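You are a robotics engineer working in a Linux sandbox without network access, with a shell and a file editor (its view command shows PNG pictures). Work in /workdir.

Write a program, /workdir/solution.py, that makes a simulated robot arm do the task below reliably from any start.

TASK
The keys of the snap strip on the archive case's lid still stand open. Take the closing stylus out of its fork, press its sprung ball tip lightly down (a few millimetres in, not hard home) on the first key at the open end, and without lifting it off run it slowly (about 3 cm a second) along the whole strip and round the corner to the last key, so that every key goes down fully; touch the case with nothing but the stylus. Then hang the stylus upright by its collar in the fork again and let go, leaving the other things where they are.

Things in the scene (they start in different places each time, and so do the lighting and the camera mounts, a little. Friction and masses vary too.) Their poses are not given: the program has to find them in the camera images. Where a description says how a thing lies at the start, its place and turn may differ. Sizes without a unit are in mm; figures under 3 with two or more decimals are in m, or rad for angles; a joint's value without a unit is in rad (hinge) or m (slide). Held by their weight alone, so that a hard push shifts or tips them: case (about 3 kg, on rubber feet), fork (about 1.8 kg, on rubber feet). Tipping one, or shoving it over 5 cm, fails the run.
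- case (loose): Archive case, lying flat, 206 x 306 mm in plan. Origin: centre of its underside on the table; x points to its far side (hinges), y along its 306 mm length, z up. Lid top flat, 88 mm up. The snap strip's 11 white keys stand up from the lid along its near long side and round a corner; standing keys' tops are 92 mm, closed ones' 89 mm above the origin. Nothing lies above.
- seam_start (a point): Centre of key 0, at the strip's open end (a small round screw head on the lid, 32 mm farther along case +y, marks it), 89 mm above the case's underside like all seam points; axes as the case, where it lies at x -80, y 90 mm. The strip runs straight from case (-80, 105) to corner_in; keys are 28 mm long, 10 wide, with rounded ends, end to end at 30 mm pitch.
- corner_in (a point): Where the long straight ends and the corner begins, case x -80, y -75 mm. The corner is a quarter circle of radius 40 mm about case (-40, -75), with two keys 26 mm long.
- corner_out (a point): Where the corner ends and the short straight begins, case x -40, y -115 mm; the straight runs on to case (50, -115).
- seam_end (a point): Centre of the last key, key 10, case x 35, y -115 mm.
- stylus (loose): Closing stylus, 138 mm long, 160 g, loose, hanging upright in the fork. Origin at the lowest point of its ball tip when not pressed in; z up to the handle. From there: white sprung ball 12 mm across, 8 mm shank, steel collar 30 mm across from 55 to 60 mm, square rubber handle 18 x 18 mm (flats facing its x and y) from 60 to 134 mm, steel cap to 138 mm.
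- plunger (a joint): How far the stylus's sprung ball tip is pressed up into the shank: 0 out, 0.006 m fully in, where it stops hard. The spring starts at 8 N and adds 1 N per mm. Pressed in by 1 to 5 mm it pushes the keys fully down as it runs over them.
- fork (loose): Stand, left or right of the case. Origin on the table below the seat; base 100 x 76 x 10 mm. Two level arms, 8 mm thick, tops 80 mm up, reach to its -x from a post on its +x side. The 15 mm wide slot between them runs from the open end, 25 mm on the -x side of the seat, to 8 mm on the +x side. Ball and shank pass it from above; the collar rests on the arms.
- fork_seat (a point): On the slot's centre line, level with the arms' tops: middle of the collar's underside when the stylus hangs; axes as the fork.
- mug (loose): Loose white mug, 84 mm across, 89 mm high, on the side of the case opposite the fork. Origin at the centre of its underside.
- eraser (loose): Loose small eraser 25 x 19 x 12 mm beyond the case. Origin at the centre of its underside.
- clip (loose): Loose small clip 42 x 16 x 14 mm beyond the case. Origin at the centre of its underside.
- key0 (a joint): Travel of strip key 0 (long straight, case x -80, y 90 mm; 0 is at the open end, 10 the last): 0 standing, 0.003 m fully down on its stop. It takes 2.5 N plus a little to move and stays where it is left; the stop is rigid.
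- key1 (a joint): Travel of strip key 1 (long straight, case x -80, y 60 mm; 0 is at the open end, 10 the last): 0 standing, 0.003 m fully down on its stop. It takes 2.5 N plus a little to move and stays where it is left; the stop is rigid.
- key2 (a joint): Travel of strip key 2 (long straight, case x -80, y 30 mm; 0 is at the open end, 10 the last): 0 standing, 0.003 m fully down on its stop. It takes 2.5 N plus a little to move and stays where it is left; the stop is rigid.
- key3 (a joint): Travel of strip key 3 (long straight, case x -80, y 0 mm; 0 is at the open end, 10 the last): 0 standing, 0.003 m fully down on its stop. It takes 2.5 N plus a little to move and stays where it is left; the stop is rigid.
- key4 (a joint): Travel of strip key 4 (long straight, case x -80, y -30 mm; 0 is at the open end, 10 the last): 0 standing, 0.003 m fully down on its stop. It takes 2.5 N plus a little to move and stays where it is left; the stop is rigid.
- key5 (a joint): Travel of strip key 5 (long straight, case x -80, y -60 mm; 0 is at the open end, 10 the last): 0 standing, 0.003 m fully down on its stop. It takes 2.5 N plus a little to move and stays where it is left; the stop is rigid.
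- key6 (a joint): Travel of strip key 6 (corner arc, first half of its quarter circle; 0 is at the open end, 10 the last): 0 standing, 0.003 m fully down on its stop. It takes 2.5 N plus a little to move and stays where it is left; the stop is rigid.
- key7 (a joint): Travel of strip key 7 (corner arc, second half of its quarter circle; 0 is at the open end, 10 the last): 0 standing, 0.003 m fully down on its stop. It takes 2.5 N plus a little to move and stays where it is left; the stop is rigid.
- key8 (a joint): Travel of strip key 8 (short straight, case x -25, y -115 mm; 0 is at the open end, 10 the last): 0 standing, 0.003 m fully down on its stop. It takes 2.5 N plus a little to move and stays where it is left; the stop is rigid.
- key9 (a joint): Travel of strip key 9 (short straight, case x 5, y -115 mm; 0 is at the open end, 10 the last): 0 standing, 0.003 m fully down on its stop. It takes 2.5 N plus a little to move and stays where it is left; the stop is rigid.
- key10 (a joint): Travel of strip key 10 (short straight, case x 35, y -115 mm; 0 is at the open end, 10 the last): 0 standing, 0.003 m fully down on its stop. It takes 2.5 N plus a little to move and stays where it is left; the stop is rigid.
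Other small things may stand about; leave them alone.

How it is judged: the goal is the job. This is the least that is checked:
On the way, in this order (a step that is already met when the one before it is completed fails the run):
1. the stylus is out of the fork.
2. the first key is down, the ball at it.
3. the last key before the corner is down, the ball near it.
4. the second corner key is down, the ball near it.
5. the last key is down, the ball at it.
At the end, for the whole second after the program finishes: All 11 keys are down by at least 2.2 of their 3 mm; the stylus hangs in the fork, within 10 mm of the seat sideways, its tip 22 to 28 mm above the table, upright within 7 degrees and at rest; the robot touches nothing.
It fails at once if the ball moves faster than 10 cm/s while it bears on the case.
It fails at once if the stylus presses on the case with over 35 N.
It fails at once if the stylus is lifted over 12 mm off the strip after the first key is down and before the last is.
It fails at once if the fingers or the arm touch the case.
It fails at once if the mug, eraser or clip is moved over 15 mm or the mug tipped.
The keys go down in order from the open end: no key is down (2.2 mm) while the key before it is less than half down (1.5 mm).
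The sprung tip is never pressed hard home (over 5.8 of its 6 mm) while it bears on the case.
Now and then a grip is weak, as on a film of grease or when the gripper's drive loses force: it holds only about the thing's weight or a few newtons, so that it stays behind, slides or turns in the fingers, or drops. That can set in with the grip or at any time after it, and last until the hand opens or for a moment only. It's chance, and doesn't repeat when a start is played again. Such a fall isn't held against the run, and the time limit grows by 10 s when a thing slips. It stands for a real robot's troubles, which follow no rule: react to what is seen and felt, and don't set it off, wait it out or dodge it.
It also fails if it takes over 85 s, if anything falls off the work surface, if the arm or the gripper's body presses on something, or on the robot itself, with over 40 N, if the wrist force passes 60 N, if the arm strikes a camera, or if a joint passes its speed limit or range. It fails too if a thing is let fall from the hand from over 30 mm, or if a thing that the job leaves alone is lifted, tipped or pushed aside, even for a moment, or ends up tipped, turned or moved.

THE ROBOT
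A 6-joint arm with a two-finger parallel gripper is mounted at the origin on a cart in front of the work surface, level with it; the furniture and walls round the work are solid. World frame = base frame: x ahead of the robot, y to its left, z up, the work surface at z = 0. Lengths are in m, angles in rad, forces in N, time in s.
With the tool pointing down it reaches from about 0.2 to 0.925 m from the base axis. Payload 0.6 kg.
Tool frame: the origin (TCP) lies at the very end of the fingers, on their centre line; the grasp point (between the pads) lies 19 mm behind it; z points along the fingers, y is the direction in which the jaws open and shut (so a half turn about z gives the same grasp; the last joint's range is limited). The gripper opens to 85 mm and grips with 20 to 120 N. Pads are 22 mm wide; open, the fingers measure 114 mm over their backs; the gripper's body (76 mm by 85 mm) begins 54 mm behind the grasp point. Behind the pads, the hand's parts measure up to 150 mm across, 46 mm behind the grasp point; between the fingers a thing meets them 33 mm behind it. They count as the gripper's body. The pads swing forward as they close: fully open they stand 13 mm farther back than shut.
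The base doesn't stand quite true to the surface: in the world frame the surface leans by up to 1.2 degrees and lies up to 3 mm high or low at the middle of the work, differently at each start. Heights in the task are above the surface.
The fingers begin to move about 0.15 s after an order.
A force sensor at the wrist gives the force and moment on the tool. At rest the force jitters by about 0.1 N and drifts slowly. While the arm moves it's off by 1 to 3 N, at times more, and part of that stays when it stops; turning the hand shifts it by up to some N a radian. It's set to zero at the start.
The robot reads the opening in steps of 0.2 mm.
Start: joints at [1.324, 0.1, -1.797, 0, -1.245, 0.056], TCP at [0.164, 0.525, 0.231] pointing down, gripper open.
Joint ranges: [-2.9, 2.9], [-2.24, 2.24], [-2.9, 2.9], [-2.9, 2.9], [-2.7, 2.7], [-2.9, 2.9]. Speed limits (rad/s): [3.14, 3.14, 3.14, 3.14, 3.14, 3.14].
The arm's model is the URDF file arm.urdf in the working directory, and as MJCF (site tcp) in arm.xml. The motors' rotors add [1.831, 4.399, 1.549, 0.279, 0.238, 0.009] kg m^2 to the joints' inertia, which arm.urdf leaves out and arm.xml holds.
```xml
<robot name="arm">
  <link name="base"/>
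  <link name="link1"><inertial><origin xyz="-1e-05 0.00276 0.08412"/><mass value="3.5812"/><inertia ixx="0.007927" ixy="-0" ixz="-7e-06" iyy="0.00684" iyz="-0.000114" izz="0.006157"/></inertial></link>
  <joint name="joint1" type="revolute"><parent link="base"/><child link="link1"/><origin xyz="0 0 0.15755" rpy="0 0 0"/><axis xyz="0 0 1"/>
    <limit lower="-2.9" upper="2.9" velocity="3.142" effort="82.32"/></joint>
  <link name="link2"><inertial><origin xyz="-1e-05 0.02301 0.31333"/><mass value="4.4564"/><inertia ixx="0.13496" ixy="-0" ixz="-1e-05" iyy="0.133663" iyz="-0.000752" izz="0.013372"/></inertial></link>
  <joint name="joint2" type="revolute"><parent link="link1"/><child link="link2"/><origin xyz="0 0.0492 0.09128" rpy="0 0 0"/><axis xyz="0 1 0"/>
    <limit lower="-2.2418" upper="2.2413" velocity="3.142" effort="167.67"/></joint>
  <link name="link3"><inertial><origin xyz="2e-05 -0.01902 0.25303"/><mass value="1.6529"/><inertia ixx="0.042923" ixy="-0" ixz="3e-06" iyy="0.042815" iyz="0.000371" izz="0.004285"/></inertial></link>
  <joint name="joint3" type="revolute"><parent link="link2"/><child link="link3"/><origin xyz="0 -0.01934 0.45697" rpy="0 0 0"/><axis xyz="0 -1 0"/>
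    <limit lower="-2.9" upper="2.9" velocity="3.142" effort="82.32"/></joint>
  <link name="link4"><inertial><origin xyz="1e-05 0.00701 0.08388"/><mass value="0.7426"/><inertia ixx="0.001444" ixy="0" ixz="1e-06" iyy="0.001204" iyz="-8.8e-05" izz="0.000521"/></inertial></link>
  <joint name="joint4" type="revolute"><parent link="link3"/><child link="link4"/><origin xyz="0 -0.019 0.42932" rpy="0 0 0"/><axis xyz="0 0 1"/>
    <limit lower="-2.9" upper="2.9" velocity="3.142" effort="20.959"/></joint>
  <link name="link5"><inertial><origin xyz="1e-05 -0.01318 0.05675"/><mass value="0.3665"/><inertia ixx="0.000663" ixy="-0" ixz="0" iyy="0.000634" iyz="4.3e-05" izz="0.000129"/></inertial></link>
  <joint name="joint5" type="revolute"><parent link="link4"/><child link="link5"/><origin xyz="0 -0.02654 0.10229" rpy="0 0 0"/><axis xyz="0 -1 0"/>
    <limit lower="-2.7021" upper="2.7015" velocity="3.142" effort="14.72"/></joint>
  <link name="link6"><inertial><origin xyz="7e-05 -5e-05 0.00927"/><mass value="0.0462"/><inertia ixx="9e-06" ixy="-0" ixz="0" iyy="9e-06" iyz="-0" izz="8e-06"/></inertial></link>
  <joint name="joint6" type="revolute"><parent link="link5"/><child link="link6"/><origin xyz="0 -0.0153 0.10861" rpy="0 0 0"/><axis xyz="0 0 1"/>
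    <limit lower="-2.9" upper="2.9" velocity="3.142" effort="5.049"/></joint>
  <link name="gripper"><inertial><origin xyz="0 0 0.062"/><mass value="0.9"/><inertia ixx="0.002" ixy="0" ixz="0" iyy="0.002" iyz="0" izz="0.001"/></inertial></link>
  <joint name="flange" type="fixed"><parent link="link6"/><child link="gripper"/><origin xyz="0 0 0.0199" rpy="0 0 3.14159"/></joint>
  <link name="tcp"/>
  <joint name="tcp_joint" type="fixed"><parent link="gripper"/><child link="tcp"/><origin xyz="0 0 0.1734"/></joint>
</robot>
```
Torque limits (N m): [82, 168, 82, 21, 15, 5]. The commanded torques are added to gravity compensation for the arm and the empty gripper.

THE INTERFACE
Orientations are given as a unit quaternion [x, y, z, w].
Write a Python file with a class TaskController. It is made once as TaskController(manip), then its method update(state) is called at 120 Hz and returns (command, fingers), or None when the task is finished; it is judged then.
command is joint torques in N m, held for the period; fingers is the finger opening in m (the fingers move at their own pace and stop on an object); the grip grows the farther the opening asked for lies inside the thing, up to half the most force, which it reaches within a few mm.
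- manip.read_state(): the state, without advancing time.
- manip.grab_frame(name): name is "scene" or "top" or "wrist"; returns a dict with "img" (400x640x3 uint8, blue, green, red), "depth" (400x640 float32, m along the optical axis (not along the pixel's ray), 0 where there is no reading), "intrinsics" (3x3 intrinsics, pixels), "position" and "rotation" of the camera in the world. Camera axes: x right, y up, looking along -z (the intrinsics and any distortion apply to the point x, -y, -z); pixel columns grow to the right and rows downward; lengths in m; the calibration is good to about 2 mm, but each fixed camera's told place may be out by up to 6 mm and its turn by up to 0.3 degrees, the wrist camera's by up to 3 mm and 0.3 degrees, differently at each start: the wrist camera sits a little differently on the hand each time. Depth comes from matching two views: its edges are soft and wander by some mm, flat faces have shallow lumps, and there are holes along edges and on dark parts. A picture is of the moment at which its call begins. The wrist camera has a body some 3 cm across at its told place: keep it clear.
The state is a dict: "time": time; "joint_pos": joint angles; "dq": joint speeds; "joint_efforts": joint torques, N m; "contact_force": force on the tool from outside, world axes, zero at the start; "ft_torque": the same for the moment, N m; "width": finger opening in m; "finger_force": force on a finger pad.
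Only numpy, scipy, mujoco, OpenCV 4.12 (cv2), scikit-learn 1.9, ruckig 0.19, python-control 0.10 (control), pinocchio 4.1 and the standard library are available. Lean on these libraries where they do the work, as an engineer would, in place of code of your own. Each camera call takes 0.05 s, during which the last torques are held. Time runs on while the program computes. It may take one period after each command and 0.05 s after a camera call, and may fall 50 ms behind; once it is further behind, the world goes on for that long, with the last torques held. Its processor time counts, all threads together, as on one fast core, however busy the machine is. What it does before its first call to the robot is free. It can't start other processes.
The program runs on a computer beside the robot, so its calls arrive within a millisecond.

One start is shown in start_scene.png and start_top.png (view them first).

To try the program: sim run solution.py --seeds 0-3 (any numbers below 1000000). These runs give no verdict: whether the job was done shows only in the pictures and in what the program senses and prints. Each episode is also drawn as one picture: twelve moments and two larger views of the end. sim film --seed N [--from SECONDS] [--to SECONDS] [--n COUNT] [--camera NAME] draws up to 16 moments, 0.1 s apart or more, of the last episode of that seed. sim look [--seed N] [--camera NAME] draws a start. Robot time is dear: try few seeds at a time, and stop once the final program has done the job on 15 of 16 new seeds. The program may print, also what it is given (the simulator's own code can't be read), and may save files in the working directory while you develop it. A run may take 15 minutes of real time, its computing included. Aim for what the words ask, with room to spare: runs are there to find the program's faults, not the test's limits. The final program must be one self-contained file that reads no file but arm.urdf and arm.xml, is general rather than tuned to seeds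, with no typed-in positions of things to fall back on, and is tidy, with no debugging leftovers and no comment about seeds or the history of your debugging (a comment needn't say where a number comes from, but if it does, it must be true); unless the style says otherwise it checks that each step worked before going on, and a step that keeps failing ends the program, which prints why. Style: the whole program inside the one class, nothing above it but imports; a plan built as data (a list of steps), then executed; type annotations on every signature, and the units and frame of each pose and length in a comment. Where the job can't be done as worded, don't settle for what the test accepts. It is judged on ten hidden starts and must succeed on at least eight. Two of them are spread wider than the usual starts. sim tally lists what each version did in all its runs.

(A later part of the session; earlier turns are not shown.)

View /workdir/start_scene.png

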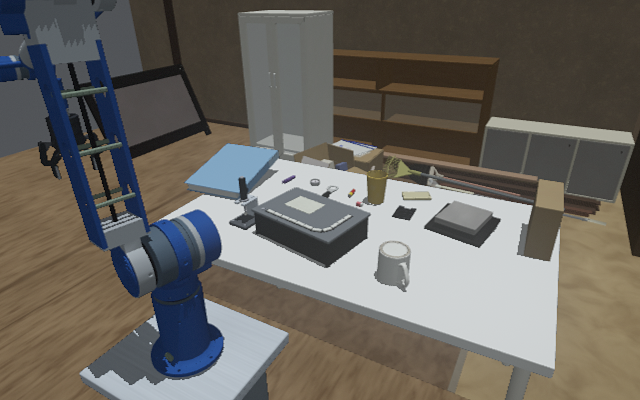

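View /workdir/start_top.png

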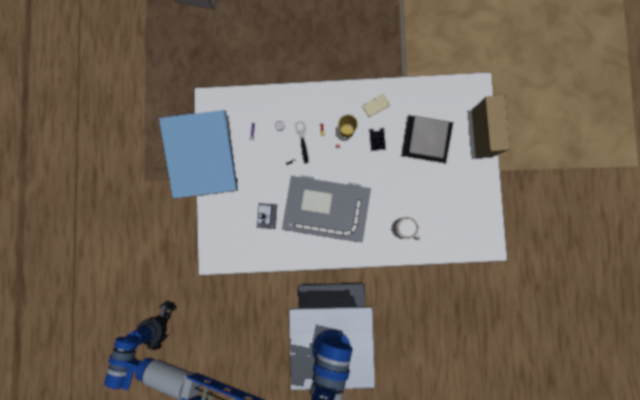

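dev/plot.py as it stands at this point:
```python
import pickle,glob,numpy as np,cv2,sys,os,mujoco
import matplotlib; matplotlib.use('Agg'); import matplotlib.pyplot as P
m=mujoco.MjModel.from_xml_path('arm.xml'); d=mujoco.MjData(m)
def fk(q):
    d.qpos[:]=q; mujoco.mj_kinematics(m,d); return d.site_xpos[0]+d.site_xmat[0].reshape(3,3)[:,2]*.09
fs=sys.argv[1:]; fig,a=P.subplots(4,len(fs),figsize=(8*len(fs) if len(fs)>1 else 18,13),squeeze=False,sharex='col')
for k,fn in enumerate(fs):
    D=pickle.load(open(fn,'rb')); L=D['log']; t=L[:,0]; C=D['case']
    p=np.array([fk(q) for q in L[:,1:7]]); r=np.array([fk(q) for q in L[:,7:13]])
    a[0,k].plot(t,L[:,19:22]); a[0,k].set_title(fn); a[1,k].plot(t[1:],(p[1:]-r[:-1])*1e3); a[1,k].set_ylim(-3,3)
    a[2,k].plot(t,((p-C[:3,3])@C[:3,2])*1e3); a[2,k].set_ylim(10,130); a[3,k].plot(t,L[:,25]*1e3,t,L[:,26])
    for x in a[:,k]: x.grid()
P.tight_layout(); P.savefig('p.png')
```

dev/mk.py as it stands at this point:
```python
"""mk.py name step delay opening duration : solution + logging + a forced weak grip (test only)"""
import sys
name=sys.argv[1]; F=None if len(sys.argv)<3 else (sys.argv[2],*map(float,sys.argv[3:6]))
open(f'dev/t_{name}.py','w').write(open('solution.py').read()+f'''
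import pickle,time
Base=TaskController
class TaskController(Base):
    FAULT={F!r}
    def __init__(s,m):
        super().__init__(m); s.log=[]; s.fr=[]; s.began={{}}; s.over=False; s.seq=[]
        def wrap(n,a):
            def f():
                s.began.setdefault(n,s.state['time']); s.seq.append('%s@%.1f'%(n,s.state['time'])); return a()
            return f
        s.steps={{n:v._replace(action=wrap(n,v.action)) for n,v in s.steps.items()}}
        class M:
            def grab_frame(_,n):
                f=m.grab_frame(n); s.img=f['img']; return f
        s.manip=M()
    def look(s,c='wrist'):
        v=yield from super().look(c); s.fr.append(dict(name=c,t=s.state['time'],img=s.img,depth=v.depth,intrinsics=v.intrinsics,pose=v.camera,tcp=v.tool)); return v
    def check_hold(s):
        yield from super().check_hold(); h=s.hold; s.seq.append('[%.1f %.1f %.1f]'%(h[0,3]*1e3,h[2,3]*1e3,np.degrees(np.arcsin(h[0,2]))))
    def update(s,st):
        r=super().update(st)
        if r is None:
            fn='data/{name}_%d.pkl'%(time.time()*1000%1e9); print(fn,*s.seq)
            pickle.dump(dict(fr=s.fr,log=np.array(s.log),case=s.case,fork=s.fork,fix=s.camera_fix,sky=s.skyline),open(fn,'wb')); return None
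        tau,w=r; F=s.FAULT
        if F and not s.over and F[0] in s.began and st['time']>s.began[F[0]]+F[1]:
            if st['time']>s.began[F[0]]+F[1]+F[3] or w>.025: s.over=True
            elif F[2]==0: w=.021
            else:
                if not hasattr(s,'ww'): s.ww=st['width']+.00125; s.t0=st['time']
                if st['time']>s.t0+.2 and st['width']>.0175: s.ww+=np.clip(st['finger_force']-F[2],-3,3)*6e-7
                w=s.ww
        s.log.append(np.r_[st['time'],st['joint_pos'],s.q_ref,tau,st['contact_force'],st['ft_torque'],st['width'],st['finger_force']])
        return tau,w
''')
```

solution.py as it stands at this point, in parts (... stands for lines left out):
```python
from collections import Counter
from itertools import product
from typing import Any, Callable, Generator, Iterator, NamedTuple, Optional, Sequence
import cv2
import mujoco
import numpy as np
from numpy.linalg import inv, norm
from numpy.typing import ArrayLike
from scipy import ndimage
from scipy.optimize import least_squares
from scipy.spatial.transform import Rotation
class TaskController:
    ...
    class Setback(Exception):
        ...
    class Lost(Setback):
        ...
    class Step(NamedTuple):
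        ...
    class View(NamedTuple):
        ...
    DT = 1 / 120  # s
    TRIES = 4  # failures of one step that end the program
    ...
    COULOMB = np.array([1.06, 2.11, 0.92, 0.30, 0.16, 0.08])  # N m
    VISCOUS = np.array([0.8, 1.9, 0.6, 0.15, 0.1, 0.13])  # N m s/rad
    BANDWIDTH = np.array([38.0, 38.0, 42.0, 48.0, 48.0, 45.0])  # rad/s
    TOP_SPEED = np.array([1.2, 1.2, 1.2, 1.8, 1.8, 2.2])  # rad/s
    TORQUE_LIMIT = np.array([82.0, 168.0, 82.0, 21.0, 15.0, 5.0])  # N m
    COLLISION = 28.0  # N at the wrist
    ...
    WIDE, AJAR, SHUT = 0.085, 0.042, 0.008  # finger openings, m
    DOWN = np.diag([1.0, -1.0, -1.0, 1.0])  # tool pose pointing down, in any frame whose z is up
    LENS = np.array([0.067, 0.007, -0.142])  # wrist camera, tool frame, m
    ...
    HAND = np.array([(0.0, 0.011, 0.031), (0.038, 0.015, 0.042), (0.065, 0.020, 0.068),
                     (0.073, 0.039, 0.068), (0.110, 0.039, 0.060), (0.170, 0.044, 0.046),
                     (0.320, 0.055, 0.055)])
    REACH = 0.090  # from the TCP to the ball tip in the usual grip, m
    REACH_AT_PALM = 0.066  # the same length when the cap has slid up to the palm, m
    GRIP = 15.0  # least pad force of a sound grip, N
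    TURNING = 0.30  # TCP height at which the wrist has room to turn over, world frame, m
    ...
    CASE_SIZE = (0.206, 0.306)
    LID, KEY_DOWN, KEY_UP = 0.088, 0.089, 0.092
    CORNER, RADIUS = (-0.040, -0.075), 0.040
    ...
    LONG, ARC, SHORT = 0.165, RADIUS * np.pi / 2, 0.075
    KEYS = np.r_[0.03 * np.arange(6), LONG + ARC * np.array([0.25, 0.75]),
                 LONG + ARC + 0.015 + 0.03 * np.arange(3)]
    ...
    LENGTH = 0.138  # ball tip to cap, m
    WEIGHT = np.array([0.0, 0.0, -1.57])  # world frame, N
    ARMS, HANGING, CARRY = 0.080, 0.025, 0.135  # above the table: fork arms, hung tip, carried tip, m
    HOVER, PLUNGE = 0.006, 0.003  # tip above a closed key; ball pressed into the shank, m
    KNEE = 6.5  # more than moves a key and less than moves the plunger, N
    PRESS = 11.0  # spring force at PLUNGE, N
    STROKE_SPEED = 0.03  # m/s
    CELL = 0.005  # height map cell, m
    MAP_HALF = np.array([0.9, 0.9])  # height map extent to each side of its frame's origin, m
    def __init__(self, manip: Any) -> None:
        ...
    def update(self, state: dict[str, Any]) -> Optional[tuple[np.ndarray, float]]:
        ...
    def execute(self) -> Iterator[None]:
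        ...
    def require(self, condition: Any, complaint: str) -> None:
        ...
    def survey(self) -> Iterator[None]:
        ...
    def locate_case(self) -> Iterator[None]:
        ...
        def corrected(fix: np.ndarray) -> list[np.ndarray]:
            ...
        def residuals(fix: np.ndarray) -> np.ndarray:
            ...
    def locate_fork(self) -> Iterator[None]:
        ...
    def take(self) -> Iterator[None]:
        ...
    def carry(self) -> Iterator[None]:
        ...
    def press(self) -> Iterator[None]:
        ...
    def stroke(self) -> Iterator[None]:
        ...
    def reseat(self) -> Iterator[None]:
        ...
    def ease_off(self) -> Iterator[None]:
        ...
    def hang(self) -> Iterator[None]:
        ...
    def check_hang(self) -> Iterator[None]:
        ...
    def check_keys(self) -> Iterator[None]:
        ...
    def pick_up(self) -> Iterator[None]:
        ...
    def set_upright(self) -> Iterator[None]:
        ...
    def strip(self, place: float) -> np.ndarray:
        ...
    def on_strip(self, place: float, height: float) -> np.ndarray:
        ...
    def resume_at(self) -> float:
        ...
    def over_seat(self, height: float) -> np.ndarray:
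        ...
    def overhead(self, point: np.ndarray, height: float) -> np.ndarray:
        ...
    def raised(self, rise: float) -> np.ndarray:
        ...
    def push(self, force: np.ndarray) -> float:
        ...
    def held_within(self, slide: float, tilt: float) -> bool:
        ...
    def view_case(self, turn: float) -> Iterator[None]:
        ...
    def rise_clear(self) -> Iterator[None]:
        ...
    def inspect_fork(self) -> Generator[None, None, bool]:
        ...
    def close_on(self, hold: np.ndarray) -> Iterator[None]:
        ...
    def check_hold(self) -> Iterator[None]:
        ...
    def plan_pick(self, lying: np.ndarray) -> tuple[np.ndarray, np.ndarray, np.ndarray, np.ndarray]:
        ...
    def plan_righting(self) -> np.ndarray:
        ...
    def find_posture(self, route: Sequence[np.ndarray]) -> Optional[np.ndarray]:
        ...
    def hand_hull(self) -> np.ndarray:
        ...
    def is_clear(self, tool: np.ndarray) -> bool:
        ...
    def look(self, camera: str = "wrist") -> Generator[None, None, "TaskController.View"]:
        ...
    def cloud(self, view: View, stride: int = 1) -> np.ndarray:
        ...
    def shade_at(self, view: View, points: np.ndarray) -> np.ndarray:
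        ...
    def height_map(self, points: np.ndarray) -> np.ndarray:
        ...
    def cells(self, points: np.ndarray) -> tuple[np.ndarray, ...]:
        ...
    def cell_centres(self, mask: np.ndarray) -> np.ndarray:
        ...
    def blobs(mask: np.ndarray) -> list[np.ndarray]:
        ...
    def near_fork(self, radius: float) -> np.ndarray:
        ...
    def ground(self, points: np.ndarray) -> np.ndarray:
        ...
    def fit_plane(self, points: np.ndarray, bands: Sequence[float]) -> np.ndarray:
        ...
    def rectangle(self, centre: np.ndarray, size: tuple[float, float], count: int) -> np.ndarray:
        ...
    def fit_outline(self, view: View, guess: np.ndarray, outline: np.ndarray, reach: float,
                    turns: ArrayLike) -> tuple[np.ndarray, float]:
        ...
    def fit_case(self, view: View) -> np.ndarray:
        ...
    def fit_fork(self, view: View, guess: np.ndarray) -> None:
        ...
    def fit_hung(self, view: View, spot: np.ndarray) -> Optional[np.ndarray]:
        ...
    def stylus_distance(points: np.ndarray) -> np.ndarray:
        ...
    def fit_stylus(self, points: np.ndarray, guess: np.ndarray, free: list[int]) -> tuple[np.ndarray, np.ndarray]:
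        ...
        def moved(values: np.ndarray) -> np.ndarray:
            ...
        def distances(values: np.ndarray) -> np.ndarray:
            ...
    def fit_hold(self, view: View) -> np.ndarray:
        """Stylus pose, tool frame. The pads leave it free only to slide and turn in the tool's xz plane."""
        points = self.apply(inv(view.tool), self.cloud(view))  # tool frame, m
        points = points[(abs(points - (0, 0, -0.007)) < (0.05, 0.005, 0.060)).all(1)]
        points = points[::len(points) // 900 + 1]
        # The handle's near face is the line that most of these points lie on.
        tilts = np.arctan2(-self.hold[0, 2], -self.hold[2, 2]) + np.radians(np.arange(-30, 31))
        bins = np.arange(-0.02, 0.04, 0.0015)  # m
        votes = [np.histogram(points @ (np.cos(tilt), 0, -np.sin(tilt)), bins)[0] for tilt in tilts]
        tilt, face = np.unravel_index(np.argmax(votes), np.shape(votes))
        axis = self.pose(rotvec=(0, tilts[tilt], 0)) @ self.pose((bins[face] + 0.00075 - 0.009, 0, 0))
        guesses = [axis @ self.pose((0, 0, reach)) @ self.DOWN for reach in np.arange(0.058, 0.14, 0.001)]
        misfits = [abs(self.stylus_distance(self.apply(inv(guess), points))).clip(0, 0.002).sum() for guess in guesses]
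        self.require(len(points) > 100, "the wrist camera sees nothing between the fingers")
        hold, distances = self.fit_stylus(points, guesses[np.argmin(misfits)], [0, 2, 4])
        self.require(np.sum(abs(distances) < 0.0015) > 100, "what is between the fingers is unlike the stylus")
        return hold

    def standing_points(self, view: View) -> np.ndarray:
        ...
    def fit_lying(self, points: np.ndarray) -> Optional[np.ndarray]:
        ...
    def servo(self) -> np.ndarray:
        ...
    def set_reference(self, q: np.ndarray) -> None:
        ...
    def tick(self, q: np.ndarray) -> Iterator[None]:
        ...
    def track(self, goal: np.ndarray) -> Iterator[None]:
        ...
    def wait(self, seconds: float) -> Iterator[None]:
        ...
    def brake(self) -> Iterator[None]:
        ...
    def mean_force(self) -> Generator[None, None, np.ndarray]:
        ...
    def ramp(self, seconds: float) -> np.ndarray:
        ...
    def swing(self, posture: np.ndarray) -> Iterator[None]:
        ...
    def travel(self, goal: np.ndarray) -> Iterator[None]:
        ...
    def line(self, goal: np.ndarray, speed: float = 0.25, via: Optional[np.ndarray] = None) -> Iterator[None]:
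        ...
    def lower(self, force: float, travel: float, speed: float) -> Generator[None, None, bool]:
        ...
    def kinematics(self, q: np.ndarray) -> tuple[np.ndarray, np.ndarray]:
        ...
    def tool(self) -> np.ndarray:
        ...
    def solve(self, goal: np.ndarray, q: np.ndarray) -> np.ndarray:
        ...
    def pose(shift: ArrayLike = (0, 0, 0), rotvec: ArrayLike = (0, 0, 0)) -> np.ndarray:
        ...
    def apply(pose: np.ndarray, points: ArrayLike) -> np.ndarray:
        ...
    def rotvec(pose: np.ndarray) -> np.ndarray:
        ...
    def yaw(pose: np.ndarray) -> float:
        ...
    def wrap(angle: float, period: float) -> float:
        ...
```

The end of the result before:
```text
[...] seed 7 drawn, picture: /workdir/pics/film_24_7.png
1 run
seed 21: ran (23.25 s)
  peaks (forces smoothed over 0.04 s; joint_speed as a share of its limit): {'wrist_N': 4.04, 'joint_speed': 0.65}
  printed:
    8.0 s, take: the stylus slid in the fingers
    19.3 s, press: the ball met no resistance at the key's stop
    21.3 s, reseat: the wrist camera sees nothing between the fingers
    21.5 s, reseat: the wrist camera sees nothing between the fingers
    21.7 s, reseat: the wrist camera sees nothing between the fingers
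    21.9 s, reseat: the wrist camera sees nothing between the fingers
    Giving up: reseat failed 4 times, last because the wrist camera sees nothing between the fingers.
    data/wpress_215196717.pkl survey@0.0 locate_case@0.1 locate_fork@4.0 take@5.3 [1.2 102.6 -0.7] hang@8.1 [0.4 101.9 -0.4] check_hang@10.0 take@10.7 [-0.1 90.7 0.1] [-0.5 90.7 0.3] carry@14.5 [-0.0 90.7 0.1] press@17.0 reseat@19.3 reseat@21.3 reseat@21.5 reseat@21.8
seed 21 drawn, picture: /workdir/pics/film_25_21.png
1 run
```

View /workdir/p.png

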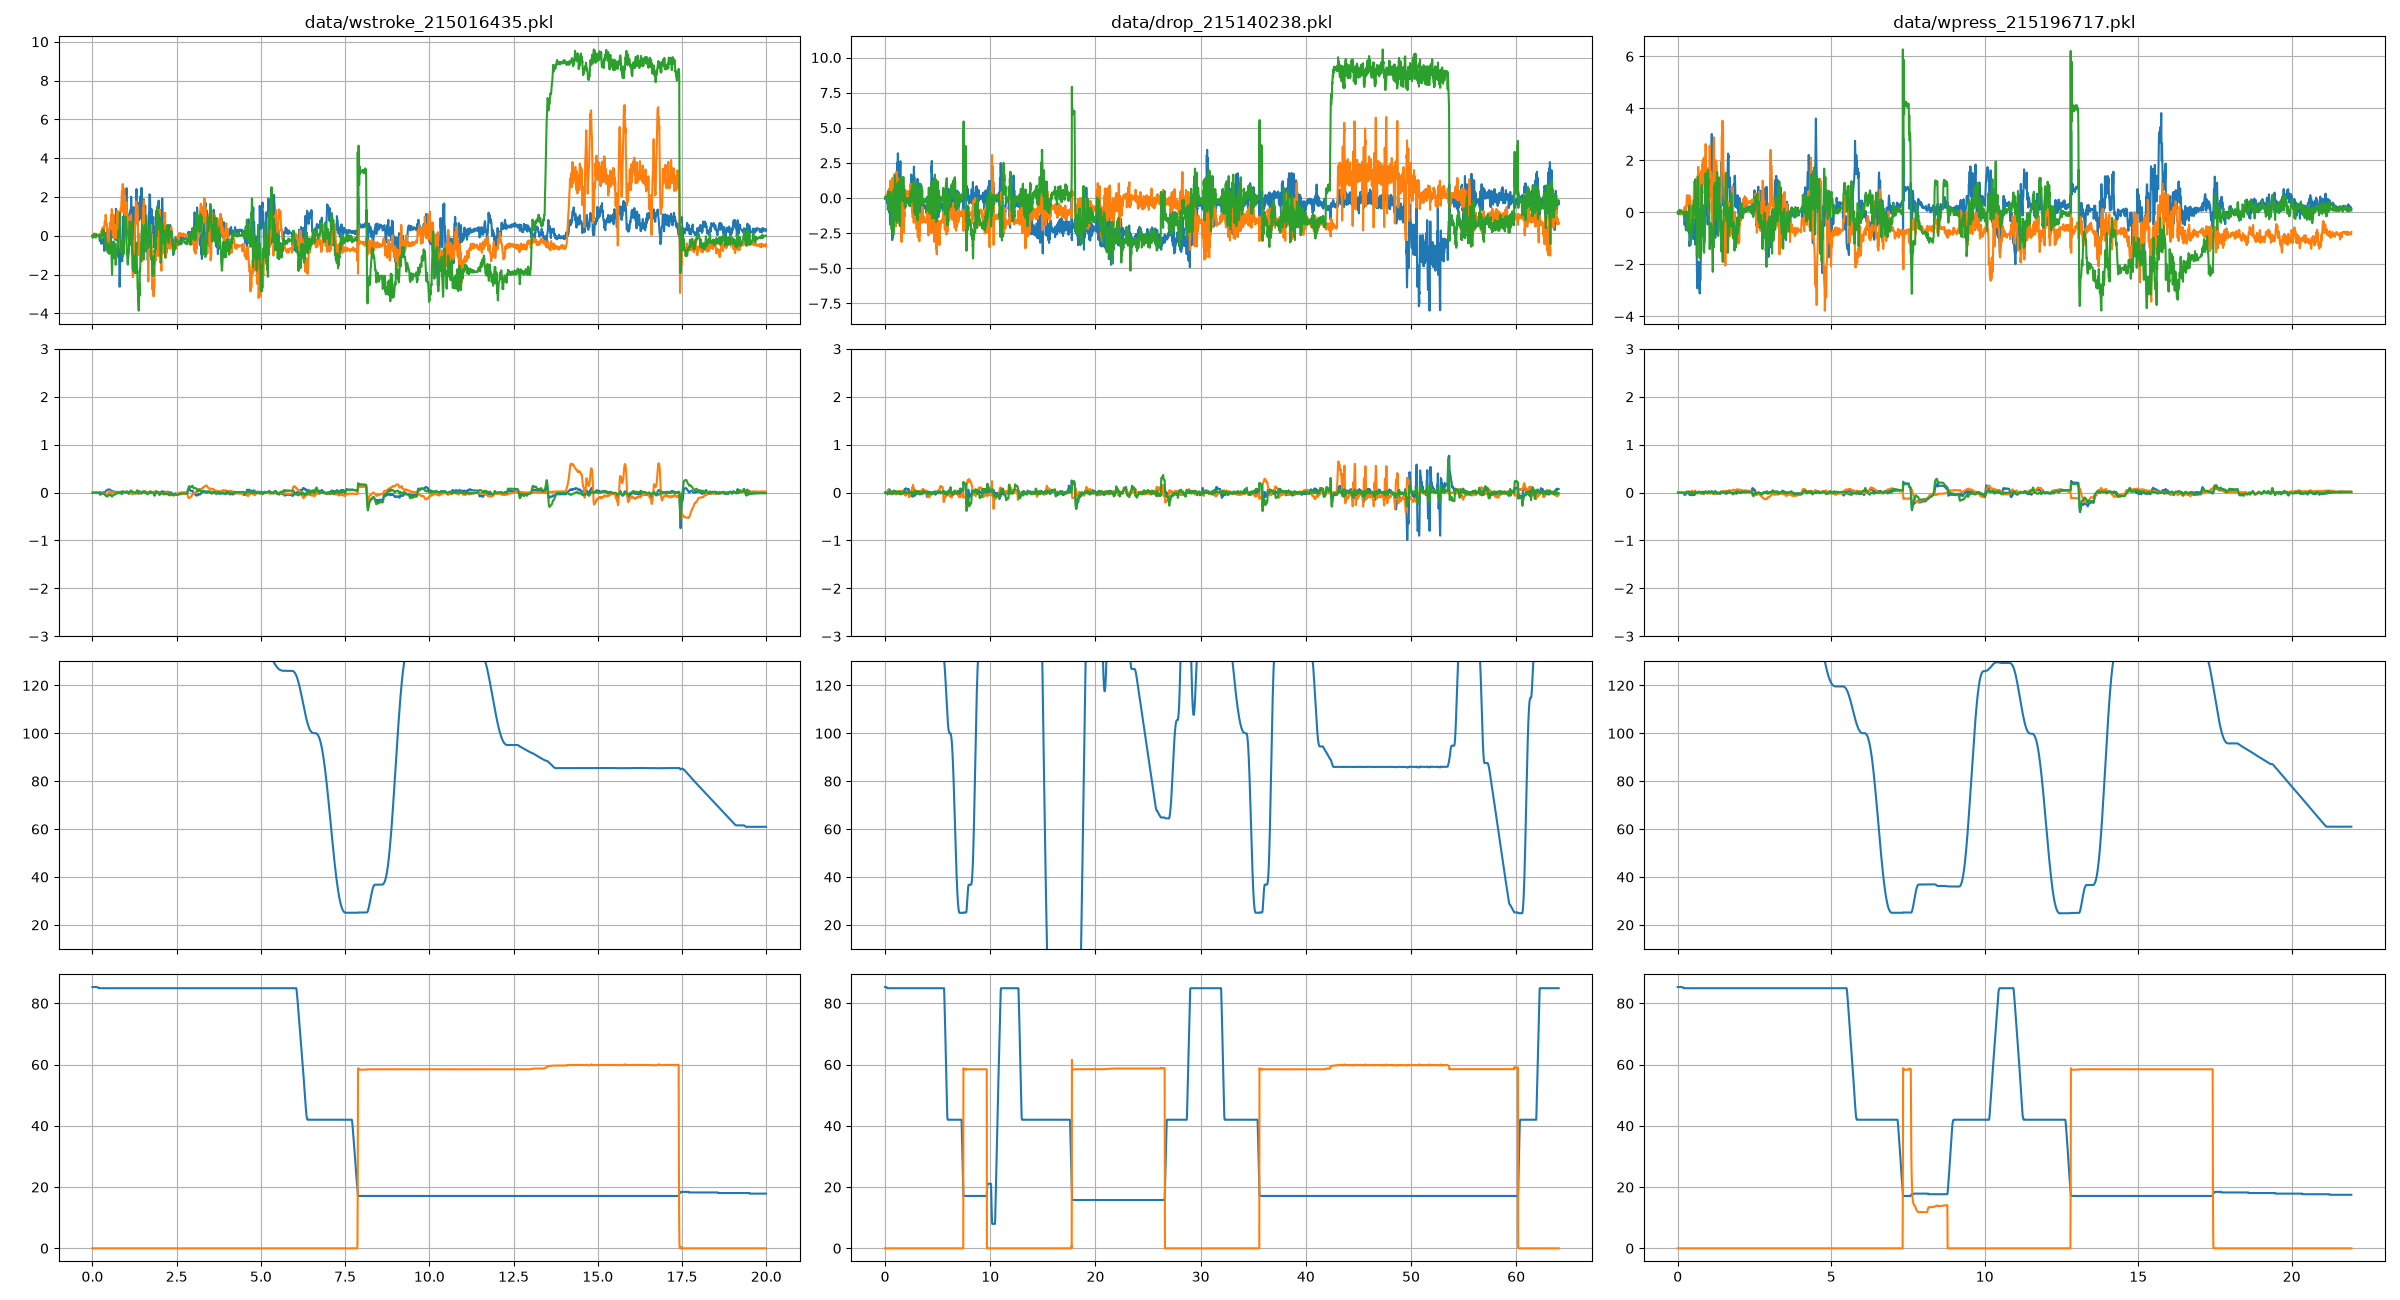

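```bash
cd /workdir; python - <<'E'
s=open('solution.py').read()
def rep(a,b):
    global s
    assert s.count(a)==1,a
    s=s.replace(a,b)
rep('''        self.require(len(points) > 100, "the wrist camera sees nothing between the fingers")
''','')
rep('''        points = points[::len(points) // 900 + 1]
''','''        if len(points) < 100:
            raise self.Lost("the wrist camera sees nothing between the fingers")
        points = points[::len(points) // 900 + 1]
''')
open('solution.py','w').write(s)
m=open('dev/mk.py').read()
m=m.replace("st['width']+.00125","st['width']+.0006").replace("if st['time']>s.t0+.2 and st['width']>.0175: s.ww+=np.clip(st['finger_force']-F[2],-3,3)*6e-7","if st['time']>s.t0+.2: s.ww+=np.clip(st['finger_force']-F[2],-3,12)*4e-7")
open('dev/mk.py','w').write(m)
E
python dev/mk.py wstroke stroke 3.2 3 99;  python dev/mk.py wpress press 0.0 4 99
(sim run dev/t_wstroke.py --seeds 19;  sim run dev/t_wpress.py --seeds 22); python dev/plot.py $(ls -tr data/*.pkl | tail -2)
```

View /workdir/p.png

```text
seed 19: ran (46.76 s, 0.07 s of it while the program computed)
  peaks (forces smoothed over 0.04 s; joint_speed as a share of its limit): {'wrist_N': 10.93, 'joint_speed': 0.65}
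  printed:
    17.7 s, stroke: the grip has lost its force
    20.7 s, press: the ball presses with 8.3 N
    Keys down by (mm): 3.1 3.1 3.0 3.1 2.6 3.0 3.1 3.2 2.9 2.9 3.1
    Done at 45.3 s: all keys are down and the stylus hangs in the fork.
    data/wstroke_215314613.pkl survey@0.0 locate_case@0.1 locate_fork@4.4 take@5.8 [-0.1 90.2 -0.1] [0.2 90.1 -0.2] carry@9.5 [0.2 90.0 -0.2] press@11.3 stroke@14.0 reseat@17.7 [-0.2 89.9 -0.1] ease_off@17.9 [-0.2 89.9 -0.0] press@18.5 reseat@20.7 [-0.2 65.3 -0.0] ease_off@23.3 [-0.0 65.5 -0.1] press@23.8 stroke@25.9 ease_off@33.5 [-0.2 65.1 -0.0] hang@34.0 [-0.3 65.3 0.1] [0.5 65.4 -0.3] check_hang@42.7 check_keys@43.9
seed 19 drawn, picture: /workdir/pics/film_26_19.png
1 run
seed 22: ran (42.98 s, 0.08 s of it while the program computed)
  peaks (forces smoothed over 0.04 s; joint_speed as a share of its limit): {'wrist_N': 11.25, 'joint_speed': 0.65}
  printed:
    14.5 s, stroke: the grip has lost its force
    Keys down by (mm): 3.0 3.1 3.2 3.1 3.2 3.0 3.0 3.0 3.0 2.9 3.0
    Done at 41.5 s: all keys are down and the stylus hangs in the fork.
    data/wpress_215407666.pkl survey@0.0 locate_case@0.1 locate_fork@3.8 take@5.3 [-0.3 90.1 0.1] [-0.4 90.1 0.1] carry@9.0 [-0.7 92.8 0.2] press@11.9 stroke@14.5 reseat@14.5 [-0.2 66.7 -0.0] ease_off@17.2 [0.2 66.7 -0.2] press@17.7 stroke@19.8 ease_off@30.4 [0.1 66.7 -0.1] hang@30.9 [0.0 66.6 -0.1] [0.9 66.8 -0.5] check_hang@38.8 check_keys@40.0
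seed 22 drawn, picture: /workdir/pics/film_27_22.png
1 run
```

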